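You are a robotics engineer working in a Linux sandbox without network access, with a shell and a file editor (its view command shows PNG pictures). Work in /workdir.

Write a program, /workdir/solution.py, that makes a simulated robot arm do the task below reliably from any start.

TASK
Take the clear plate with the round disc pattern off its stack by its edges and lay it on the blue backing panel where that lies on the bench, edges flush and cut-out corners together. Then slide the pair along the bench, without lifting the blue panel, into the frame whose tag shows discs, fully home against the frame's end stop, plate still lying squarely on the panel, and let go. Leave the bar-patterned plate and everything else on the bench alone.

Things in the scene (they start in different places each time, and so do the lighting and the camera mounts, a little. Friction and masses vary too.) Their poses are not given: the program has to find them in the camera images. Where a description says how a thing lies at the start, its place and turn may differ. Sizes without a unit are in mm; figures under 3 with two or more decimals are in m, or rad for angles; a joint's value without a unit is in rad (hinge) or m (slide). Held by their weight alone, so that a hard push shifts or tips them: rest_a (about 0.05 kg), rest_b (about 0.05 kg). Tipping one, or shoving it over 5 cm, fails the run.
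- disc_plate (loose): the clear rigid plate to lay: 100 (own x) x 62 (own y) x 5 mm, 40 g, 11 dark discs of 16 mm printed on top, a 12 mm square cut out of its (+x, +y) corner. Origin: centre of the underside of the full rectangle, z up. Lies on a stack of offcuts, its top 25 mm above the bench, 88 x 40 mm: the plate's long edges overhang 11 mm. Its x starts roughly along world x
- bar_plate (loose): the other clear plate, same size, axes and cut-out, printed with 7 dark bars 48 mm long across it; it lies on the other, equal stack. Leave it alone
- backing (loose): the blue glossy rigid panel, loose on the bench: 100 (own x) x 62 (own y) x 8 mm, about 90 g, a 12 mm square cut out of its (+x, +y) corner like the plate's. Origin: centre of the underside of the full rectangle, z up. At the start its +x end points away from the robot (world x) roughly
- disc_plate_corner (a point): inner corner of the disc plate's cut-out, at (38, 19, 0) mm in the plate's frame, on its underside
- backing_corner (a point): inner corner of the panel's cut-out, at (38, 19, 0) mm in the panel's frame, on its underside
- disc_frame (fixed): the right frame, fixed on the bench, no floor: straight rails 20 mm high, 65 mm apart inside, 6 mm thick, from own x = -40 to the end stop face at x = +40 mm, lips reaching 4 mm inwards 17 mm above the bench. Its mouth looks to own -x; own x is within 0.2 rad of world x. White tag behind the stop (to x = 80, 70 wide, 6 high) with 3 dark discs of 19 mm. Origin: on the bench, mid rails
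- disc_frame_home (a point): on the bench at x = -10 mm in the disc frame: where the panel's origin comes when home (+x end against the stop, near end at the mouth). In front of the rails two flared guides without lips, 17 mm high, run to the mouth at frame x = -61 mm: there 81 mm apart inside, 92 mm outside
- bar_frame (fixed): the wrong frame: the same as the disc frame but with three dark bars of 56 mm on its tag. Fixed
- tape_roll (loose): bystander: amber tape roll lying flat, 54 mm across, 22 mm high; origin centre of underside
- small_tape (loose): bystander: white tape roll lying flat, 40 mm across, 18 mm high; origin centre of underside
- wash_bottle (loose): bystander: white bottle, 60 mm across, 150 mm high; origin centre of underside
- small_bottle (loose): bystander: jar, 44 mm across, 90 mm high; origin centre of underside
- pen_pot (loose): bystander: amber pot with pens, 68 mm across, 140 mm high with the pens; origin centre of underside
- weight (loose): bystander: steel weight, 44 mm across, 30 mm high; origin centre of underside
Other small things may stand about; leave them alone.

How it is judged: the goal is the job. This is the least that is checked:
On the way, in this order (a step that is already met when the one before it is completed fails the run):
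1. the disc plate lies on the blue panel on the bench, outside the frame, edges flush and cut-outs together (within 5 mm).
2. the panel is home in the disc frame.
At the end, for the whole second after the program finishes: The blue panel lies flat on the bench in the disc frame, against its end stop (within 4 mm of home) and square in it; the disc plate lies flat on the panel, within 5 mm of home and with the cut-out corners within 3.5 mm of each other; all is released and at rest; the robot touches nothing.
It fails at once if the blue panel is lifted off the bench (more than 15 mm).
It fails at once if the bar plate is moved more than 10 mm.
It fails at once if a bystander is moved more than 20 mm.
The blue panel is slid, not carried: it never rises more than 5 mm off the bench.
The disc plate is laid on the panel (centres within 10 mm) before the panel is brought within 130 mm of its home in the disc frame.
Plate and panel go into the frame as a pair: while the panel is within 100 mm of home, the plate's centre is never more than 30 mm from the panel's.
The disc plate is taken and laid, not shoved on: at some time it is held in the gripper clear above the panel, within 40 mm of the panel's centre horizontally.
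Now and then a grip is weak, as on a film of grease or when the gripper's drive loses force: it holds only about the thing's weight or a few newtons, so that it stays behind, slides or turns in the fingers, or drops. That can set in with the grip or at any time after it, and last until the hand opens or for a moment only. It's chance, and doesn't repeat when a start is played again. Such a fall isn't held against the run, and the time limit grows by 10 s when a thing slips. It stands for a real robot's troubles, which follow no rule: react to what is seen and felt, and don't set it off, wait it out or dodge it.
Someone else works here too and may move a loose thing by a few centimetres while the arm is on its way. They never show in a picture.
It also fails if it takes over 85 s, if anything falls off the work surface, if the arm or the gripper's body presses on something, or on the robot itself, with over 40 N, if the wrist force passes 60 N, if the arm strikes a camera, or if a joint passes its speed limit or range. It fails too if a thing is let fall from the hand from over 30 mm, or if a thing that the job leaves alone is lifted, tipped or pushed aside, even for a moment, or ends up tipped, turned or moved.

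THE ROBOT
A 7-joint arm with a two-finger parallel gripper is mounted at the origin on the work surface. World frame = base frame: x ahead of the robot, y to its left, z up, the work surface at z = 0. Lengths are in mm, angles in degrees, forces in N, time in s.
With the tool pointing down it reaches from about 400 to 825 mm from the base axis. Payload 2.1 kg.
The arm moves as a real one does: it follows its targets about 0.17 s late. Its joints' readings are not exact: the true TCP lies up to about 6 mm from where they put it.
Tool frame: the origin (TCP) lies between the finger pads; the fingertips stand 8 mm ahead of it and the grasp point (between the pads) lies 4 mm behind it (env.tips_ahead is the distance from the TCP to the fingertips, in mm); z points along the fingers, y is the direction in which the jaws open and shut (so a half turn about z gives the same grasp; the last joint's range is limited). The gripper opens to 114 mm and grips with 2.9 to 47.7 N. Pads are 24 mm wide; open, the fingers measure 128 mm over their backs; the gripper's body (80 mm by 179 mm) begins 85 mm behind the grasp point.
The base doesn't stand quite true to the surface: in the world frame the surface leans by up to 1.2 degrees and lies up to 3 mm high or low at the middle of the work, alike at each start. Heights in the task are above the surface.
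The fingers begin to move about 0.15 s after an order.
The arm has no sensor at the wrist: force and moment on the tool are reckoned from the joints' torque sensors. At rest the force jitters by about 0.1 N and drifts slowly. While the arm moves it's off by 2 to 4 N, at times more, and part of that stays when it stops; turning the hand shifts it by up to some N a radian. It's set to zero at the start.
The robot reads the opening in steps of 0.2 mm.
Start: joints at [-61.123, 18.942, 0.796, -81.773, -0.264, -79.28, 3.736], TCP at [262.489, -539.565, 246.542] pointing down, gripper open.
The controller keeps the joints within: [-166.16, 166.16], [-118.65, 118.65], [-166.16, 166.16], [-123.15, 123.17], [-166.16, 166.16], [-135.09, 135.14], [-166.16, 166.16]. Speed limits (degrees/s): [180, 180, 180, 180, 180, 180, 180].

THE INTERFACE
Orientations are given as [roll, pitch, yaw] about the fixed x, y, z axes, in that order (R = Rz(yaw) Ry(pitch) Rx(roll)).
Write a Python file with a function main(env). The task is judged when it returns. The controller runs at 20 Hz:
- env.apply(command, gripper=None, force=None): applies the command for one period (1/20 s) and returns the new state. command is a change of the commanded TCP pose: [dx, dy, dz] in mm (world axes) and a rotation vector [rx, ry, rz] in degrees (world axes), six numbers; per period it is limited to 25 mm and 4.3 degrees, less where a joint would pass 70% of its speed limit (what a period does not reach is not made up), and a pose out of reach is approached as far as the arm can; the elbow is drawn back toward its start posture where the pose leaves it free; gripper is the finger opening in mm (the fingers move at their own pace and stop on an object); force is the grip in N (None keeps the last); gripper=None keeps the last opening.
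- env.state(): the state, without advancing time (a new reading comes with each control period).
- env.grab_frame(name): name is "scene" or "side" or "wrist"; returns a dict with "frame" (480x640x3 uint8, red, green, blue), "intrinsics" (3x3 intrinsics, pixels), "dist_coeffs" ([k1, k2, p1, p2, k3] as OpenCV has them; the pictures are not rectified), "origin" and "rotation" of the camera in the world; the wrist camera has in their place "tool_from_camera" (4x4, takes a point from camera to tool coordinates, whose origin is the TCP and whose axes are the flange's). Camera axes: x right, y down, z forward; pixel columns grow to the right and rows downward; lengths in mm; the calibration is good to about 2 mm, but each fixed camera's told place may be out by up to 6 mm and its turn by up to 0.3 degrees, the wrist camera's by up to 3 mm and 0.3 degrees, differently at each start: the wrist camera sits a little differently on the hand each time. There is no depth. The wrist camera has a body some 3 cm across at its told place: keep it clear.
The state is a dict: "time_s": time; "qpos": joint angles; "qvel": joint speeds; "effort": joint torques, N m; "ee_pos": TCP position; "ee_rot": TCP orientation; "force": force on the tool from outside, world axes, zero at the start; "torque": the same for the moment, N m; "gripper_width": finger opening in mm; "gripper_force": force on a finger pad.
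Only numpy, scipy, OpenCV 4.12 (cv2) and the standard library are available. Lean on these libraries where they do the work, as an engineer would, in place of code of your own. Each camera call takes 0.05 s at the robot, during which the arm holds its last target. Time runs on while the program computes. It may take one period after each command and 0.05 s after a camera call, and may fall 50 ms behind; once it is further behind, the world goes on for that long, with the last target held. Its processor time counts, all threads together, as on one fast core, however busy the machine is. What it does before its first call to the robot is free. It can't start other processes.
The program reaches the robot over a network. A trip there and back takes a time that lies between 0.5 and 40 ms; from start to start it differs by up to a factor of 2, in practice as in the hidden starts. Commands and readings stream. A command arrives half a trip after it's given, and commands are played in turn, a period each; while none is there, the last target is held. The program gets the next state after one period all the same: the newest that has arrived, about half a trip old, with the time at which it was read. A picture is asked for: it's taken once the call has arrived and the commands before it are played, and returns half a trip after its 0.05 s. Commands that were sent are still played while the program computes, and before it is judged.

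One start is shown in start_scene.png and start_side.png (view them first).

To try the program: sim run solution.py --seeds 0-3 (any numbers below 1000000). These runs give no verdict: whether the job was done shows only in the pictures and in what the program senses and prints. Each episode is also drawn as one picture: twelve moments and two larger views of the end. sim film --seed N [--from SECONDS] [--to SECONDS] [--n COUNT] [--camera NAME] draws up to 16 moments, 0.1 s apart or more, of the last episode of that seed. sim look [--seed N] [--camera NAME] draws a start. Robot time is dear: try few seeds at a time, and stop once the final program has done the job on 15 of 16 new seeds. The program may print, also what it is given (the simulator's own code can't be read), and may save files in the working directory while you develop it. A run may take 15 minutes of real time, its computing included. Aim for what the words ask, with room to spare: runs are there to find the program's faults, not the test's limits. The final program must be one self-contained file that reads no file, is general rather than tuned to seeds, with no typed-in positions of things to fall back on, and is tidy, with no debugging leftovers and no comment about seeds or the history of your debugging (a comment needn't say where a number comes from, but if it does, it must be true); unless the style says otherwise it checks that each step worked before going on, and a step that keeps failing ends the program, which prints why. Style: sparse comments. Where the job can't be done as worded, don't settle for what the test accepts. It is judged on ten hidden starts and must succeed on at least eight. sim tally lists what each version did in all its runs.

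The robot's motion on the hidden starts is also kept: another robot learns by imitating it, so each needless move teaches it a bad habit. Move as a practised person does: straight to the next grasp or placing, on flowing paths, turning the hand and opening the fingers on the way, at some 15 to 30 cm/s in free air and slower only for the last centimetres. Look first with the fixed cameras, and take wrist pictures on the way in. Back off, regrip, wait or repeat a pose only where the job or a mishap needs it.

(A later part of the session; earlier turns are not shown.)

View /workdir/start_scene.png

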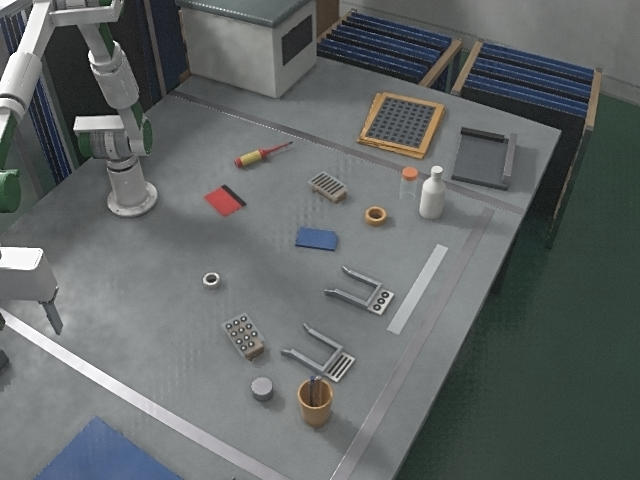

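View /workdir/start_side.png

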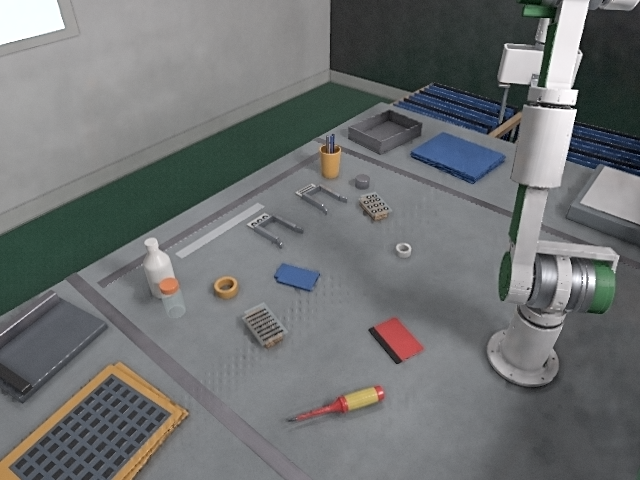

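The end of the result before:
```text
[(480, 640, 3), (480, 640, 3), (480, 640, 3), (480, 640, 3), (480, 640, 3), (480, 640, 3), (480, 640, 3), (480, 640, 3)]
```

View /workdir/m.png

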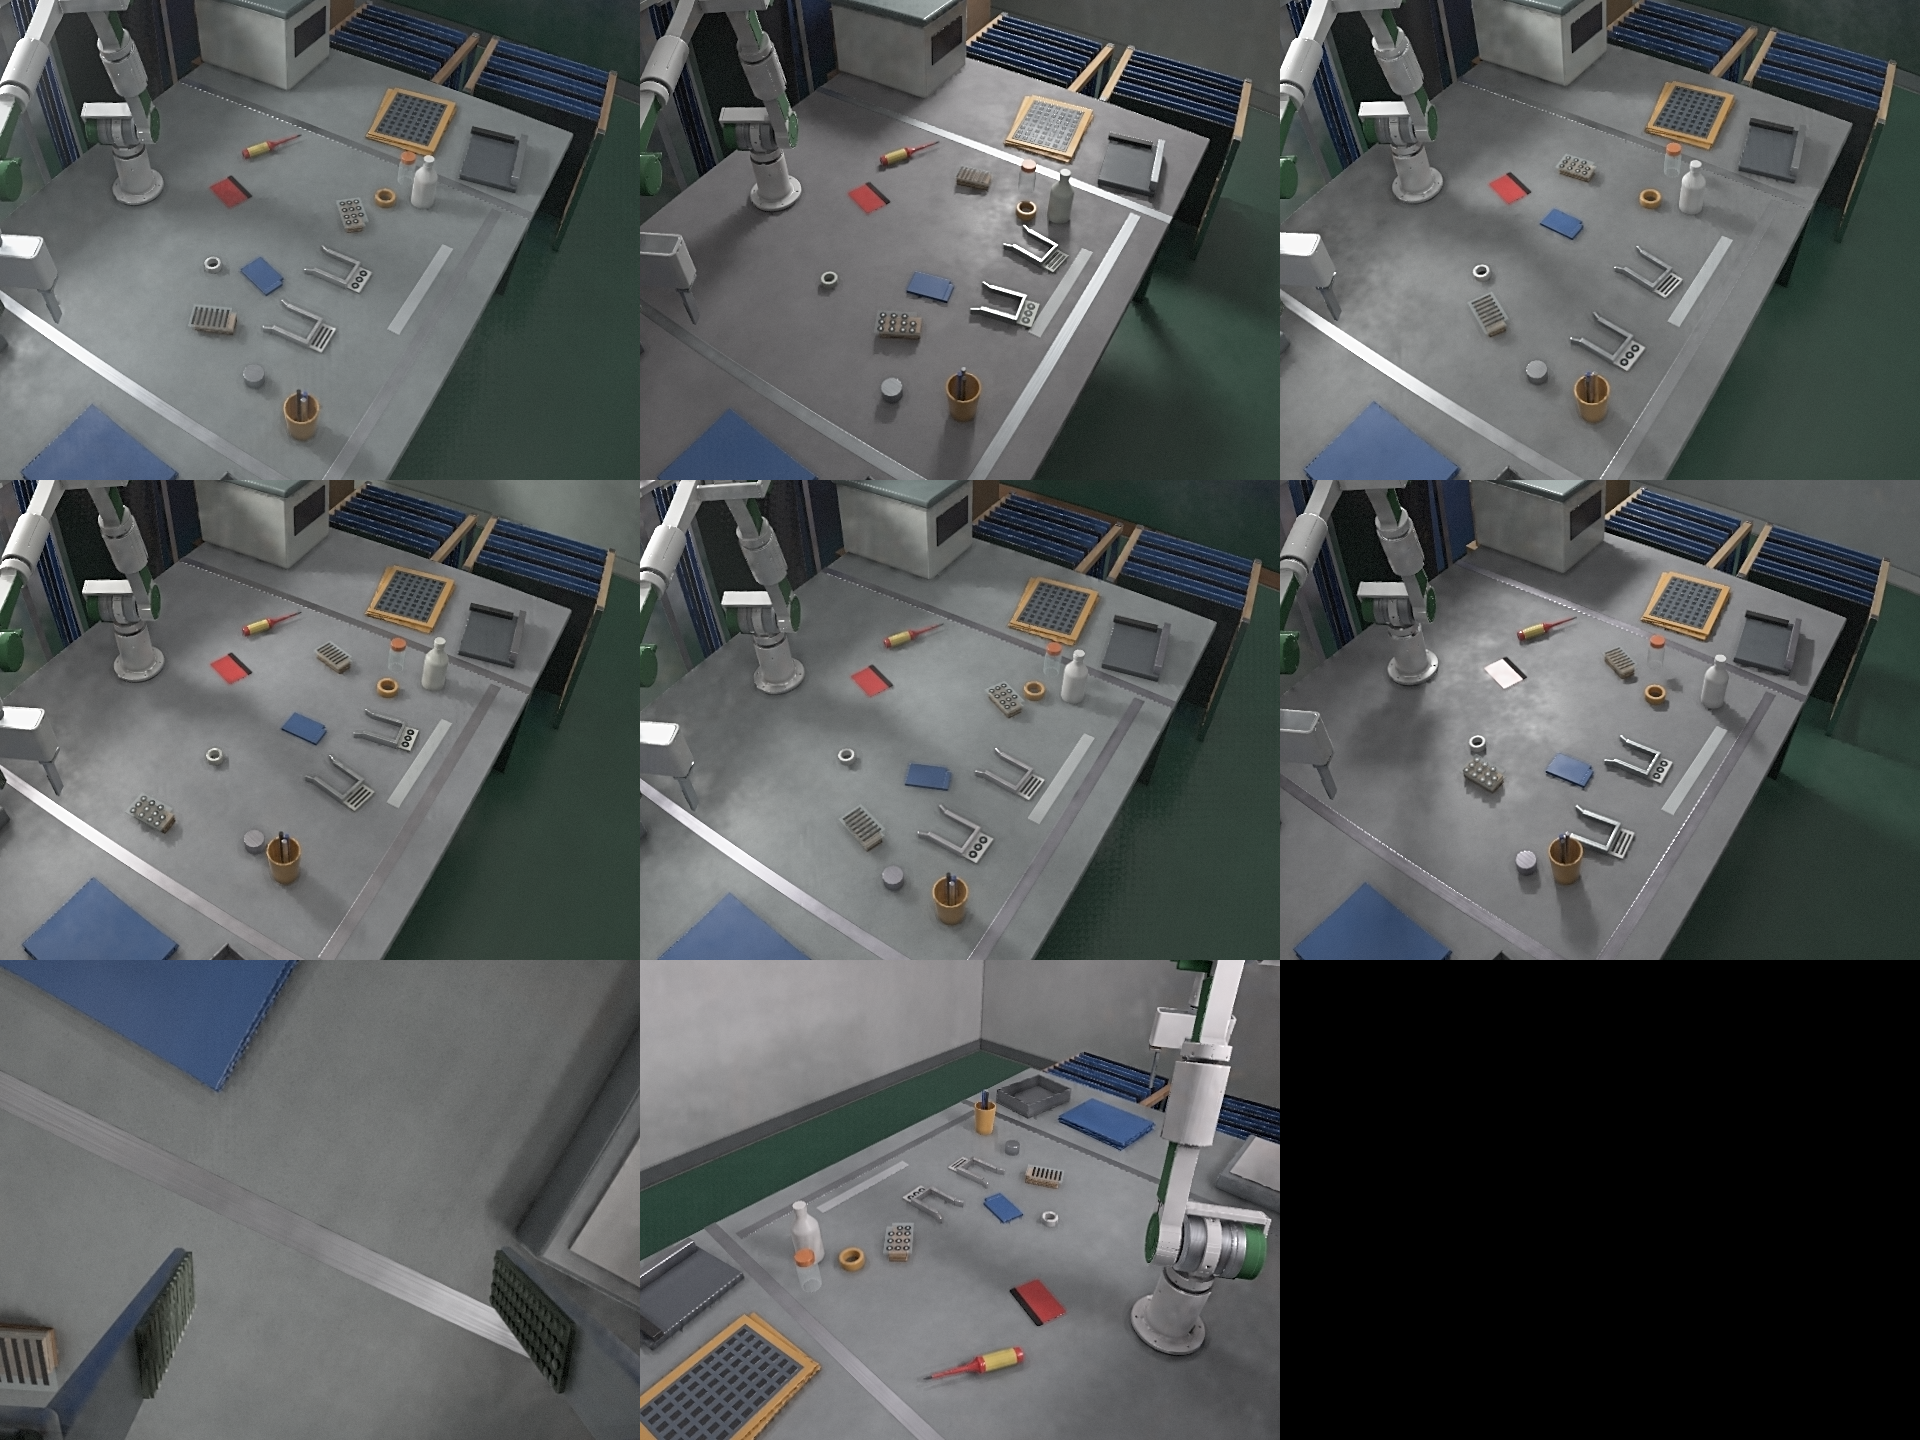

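```bash
cd /workdir; mkdir -p data; cat > probe0.py <<'E'
import numpy as np, pickle, time, os
def main(env):
    s=env.state()
    d={n:env.grab_frame(n) for n in ('scene','side','wrist')}
    d['state']=s
    np.set_printoptions(precision=3,suppress=True)
    print(s, env.tips_ahead, [a for a in dir(env) if not a.startswith('_')])
    for n in ('scene','side','wrist'):
        print(n,{k:v for k,v in d[n].items() if k!='frame'})
    i=len(os.listdir('data'))
    pickle.dump(d,open(f'data/s_{time.time_ns()}.pkl','wb'))
E
time sim run probe0.py --seeds 0-1; ls data
```

```text
seed 0: ran (1.5 s)
  peaks (forces smoothed over 0.04 s; joint_speed as a share of its limit): {'wrist_N': 0.15, 'joint_speed': 0.0}
  printed:
    {'time_s': 0.0, 'qpos': array([-61.05 ,  18.942,   0.99 , -82.018,  -0.261, -79.087,   3.829]), 'qvel': array([-0.607, -0.13 , -0.142, -0.035,  0.088,  0.354,  0.22 ]), 'effort': array([ -0.11 , -24.1  ,  -0.98 ,  10.055,  -0.621,  -0.017,   0.026]), 'ee_pos': array([ 264.664, -537.994,  244.536]), 'ee_rot': array([-179.938,    0.049,  -63.893]), 'force': array([0., 0., 0.]), 'torque': array([-0.002, -0.001, -0.003]), 'gripper_force': 0.0, 'gripper_width': 113.62799999999999} 8.0 ['Unreachable', 'apply', 'grab_frame', 'state', 'tips_ahead']
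    scene {'intrinsics': array([[642.83 ,   0.   , 312.074],
           [  0.   , 642.83 , 248.547],
           [  0.   ,   0.   ,   1.   ]]), 'dist_coeffs': array([-0.21,  0.  ,  0.  ,  0.  ,  0.  ]), 'origin': array([1063.257, -828.782, 1184.364]), 'rotation': array([-138.299,   -0.287,   31.798])}
    side {'intrinsics': array([[474.01 ,   0.   , 312.584],
           [  0.   , 474.01 , 236.194],
           [  0.   ,   0.   ,   1.   ]]), 'dist_coeffs': array([-0.051,  0.   ,  0.   ,  0.   ,  0.   ]), 'origin': array([-72.766, 715.783, 750.963]), 'rotation': array([-127.439,   -0.582, -137.752])}
    wrist {'intrinsics': array([[508.067,   0.   , 309.934],
           [  0.   , 508.067, 237.492],
           [  0.   ,   0.   ,   1.   ]]), 'dist_coeffs': array([-0.106,  0.   ,  0.   ,  0.   ,  0.   ]), 'tool_from_camera': array([[  -0.   ,   -0.965,   -0.261,   77.887],
           [   1.   ,   -0.001,    0.   ,  -12.351],
           [  -0.001,   -0.261,    0.965, -170.906],
           [   0.   ,    0.   ,    0.   ,    1.   ]])}
seed 1: ran (1.48 s)
  peaks (forces smoothed over 0.04 s; joint_speed as a share of its limit): {'wrist_N': 0.15, 'joint_speed': 0.0}
  printed:
    {'time_s': 0.0, 'qpos': array([-61.049,  18.942,   0.989, -82.019,  -0.261, -79.086,   3.828]), 'qvel': array([-0.574, -0.047,  0.284,  0.158,  0.116,  0.184,  0.284]), 'effort': array([ -0.108, -24.087,  -0.974,  10.07 ,  -0.61 ,  -0.012,   0.026]), 'ee_pos': array([ 264.665, -537.998,  244.526]), 'ee_rot': array([-179.938,    0.048,  -63.892]), 'force': array([0., 0., 0.]), 'torque': array([ 0.003, -0.006,  0.002]), 'gripper_force': 0.0, 'gripper_width': 113.62799999999999} 8.0 ['Unreachable', 'apply', 'grab_frame', 'state', 'tips_ahead']
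    scene {'intrinsics': array([[642.83 ,   0.   , 312.074],
           [  0.   , 642.83 , 248.547],
           [  0.   ,   0.   ,   1.   ]]), 'dist_coeffs': array([-0.21,  0.  ,  0.  ,  0.  ,  0.  ]), 'origin': array([1066.684, -852.506, 1147.603]), 'rotation': array([-136.791,   -0.568,   31.414])}
    side {'intrinsics': array([[474.01 ,   0.   , 312.584],
           [  0.   , 474.01 , 236.194],
           [  0.   ,   0.   ,   1.   ]]), 'dist_coeffs': array([-0.051,  0.   ,  0.   ,  0.   ,  0.   ]), 'origin': array([-73.653, 730.473, 766.43 ]), 'rotation': array([-127.871,    1.196, -139.357])}
    wrist {'intrinsics': array([[508.067,   0.   , 309.934],
           [  0.   , 508.067, 237.492],
           [  0.   ,   0.   ,   1.   ]]), 'dist_coeffs': array([-0.106,  0.   ,  0.   ,  0.   ,  0.   ]), 'tool_from_camera': array([[  -0.   ,   -0.965,   -0.261,   77.887],
           [   1.   ,   -0.001,    0.   ,  -12.351],
           [  -0.001,   -0.261,    0.965, -170.909],
           [   0.   ,    0.   ,    0.   ,    1.   ]])}
2 run
s_1799217047879167138.pkl
s_1799217048000543682.pkl

real	0m9.796s
user	0m0.050s
sys	0m0.011s
```

```bash
cd /workdir; rm data/*; cat > probe0.py <<'E'
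import numpy as np, pickle, time
def main(env):
    d={n:env.grab_frame(n) for n in ('scene','side','wrist')}
    d['state']=env.state()
    f=f'data/s_{time.time_ns()}.pkl'; print('FILE',f)
    pickle.dump(d,open(f,'wb'))
E
sim run probe0.py --seeds 0-15 > log.txt; python3 - <<'E'
import re,os
t=open('log.txt').read()
for s,f in re.findall(r'seed (\d+):.*?FILE (\S+)',t,re.S): os.rename(f,f'data/start{s}.pkl')
E
ls data; cat > common.py <<'E'
import numpy as np, cv2, pickle
from scipy.spatial.transform import Rotation as Rot
def ortho(f,z,x0=250,x1=850,y0=-450,y1=450,s=1.0):
    R=Rot.from_euler('xyz',f['rotation'],degrees=True).as_matrix()
    X,Y=np.meshgrid(np.arange(x0,x1,s),np.arange(y1,y0,-s))
    P=(np.stack([X,Y,X*0+z],-1)-f['origin'])@R
    u=P[...,:2]/P[...,2:]; u=u*(1+f['dist_coeffs'][0]*(u**2).sum(-1,keepdims=True))
    K=f['intrinsics']; u=(u*K[0,0]+K[:2,2]).astype(np.float32)
    return cv2.remap(f['frame'],u,None,cv2.INTER_CUBIC)[...,::-1]
E
python3 - <<'E'
from common import *
for n in ('scene','side'):
    I=[ortho(pickle.load(open(f'data/start{s}.pkl','rb'))[n],10,s=1.6) for s in range(15)]
    cv2.imwrite(f'o_{n}.png',np.vstack([np.hstack(I[i:i+5]) for i in (0,5,10)]))
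E
```

View /workdir/o_scene.png

View /workdir/o_side.png

```text
start0.pkl
start1.pkl
start10.pkl
start11.pkl
start12.pkl
start13.pkl
start14.pkl
start15.pkl
start2.pkl
start3.pkl
start4.pkl
start5.pkl
start6.pkl
start7.pkl
start8.pkl
start9.pkl
```

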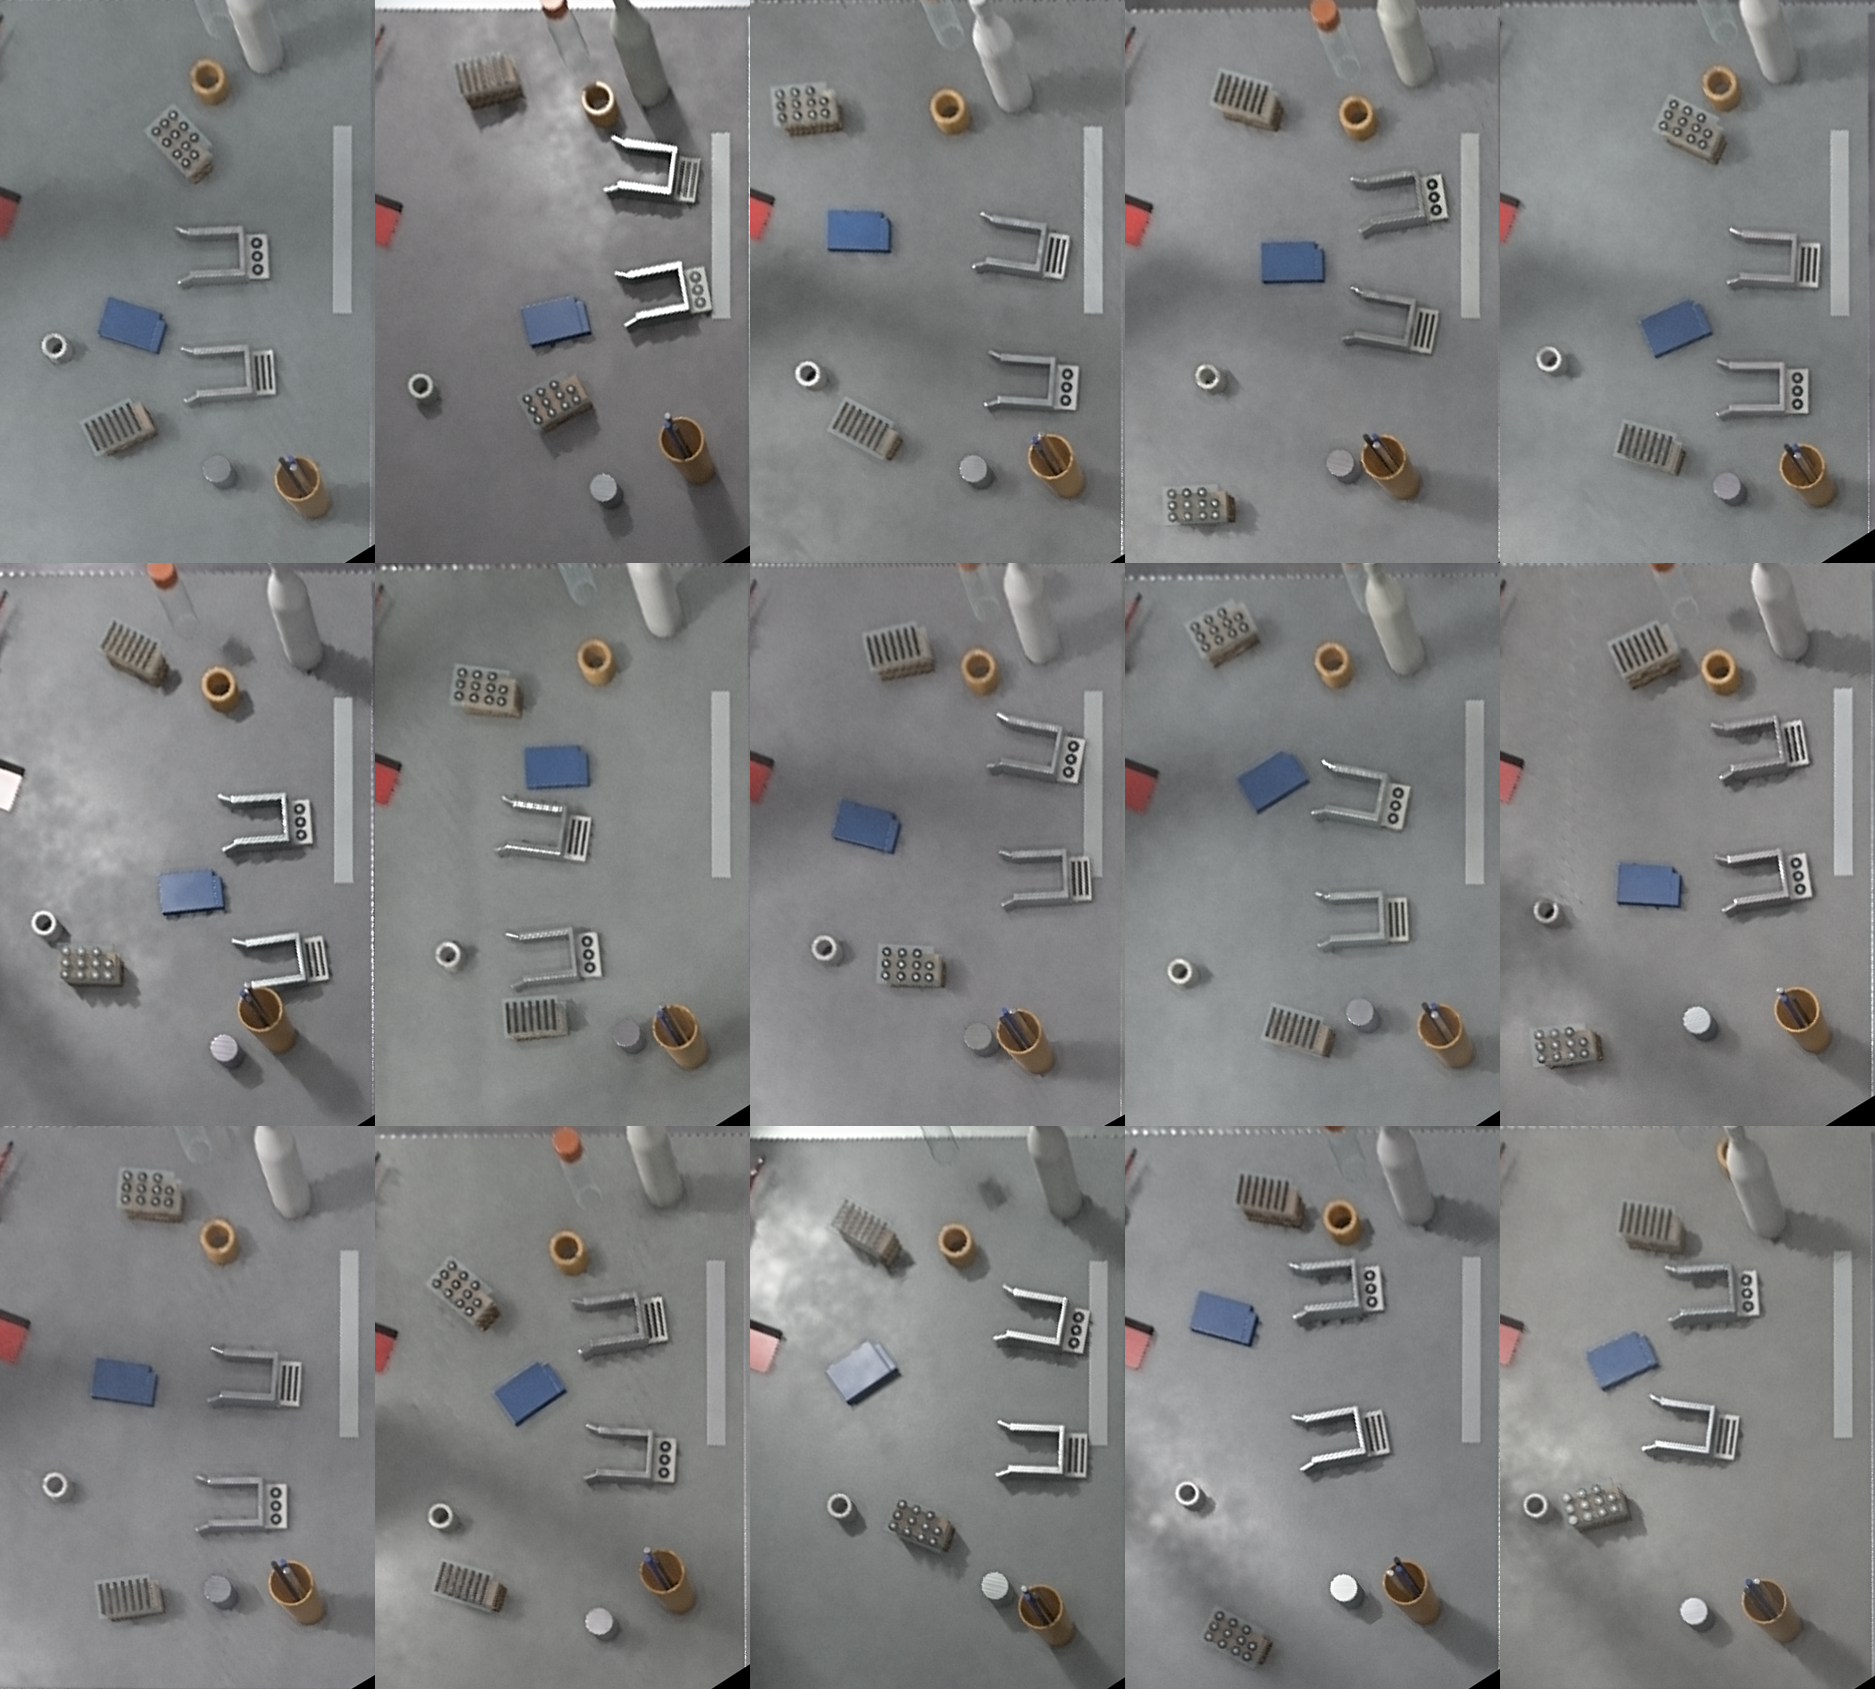

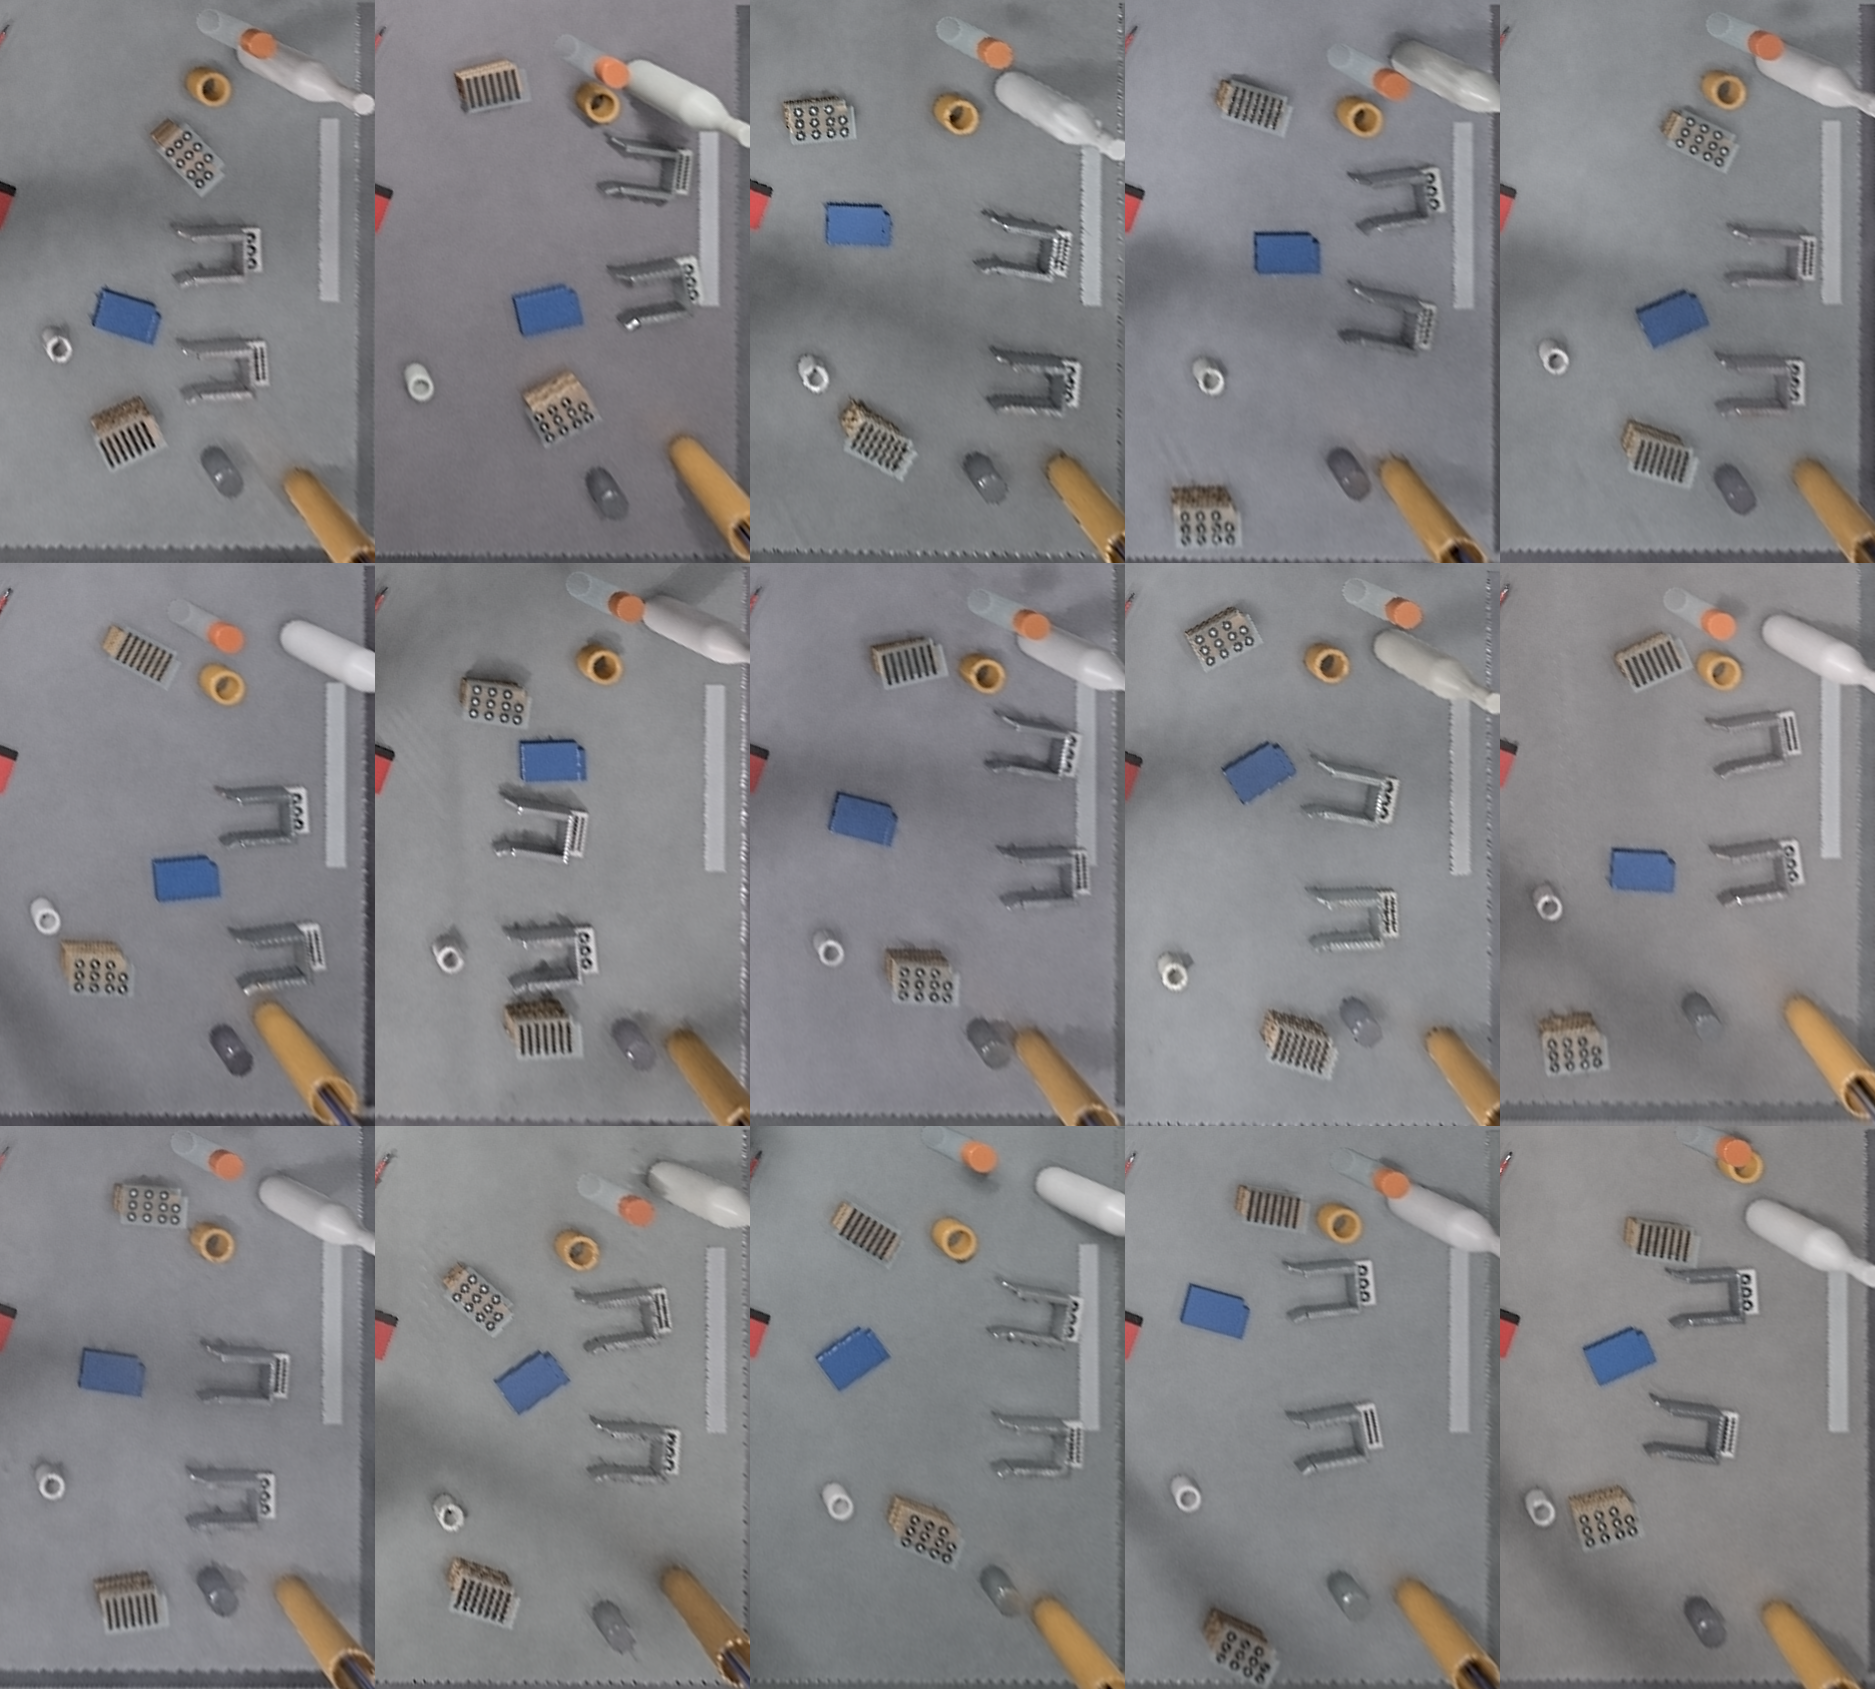

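```bash
cd /workdir; cat > probe1.py <<'E'
import numpy as np, pickle, time
from scipy.spatial.transform import Rotation as Rot
def P(u,v): return (250+1.6*u,450-1.6*v)
SETS={0:[(*P(183,150),-45),(*P(130,322),-15),(*P(217,255),0)],
      12:[(*P(170,405),-25),(*P(107,240),30),(*P(290,197),-10)]}
def main(env):
    sc=env.grab_frame('scene')
    seed=0 if abs(sc['origin'][0]-1063.257)<.01 else 12
    s=env.state(); cur=np.array([*s['ee_pos'],s['ee_rot'][2]]); log=[]; pics=[]
    def step(p,g=None):
        nonlocal cur
        d=p-cur; s=env.apply([*d[:3],0,0,d[3]],gripper=g); cur=p.copy(); log.append((cur.copy(),s)); return s
    def pic(tag):
        a=env.state(); f=env.grab_frame('wrist'); b=env.state(); pics.append((tag,f,a,b,len(log)))
    def go(p,v=250,g=None,shots=0):
        p=np.array(p,float); a=cur.copy(); T=max(np.linalg.norm(p[:3]-a[:3])/v*1.5,abs(p[3]-a[3])/50,.4); n=int(T*20)+1
        for i in range(1,n+1):
            u=i/n; step(a+(p-a)*(3*u*u-2*u**3),g)
            if shots and i%shots==0: pic('mov')
    def rest(n=8):
        for _ in range(n): step(cur)
    (x,y,a),(x2,y2,a2),(x3,y3,a3)=SETS[seed]
    go([x,y,170,a],g=84); rest(); pic('plate170')
    go([x,y,100,a],shots=3); rest(); pic('plate100')
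    go([x,y,55,a],v=100); rest(); pic('plate55')
    go([x,y,110,a])
    go([x2,y2,110,a2]); rest(); pic('panel110')
    go([x2,y2,60,a2],shots=3); rest(); pic('panel60')
    go([x2,y2,30,a2]); rest(); pic('panel30')
    f0=env.state()['force'][2]
    for i in range(70):
        s=step(cur-[0,0,.5,0])
        if s['force'][2]-f0>8: break
    rest(); pic('touch')
    go([x2,y2,60,a2]); 
    c,sn=np.cos(np.radians(a3)),np.sin(np.radians(a3))
    go([x3-120*c,y3-120*sn,60,a3]); rest(); pic('fr120')
    go([x3-70*c,y3-70*sn,45,a3]); rest(); pic('fr70')
    go([x3-20*c,y3-20*sn,60,a3],g=0); rest(); pic('fr20')
    pickle.dump((log,pics),open(f'data/p1_{seed}.pkl','wb'))
E
sim run probe1.py --seeds 0; sim run probe1.py --seeds 12
python3 - <<'E'
from common import *
for sd in (0,12):
    log,pics=pickle.load(open(f'data/p1_{sd}.pkl','rb'))
    I=[p[1]['frame'][...,::-1] for p in pics if p[0]!='mov']+[p[1]['frame'][...,::-1] for p in pics if p[0]=='mov'][:2]
    cv2.imwrite(f'w{sd}.png',np.vstack([np.hstack(I[i:i+3]) for i in (0,3,6,9)]))
E
```

View /workdir/w0.png

View /workdir/w12.png

```text
seed 0: ran (20.47 s)
  peaks (forces smoothed over 0.04 s; joint_speed as a share of its limit): {'wrist_N': 14.18, 'joint_speed': 0.3}
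seed 0 drawn, picture: /workdir/pics/film_19_0.png
1 run
seed 12: ran (18.72 s)
  peaks (forces smoothed over 0.04 s; joint_speed as a share of its limit): {'wrist_N': 19.95, 'joint_speed': 0.29}
seed 12 drawn, picture: /workdir/pics/film_20_12.png
1 run
```

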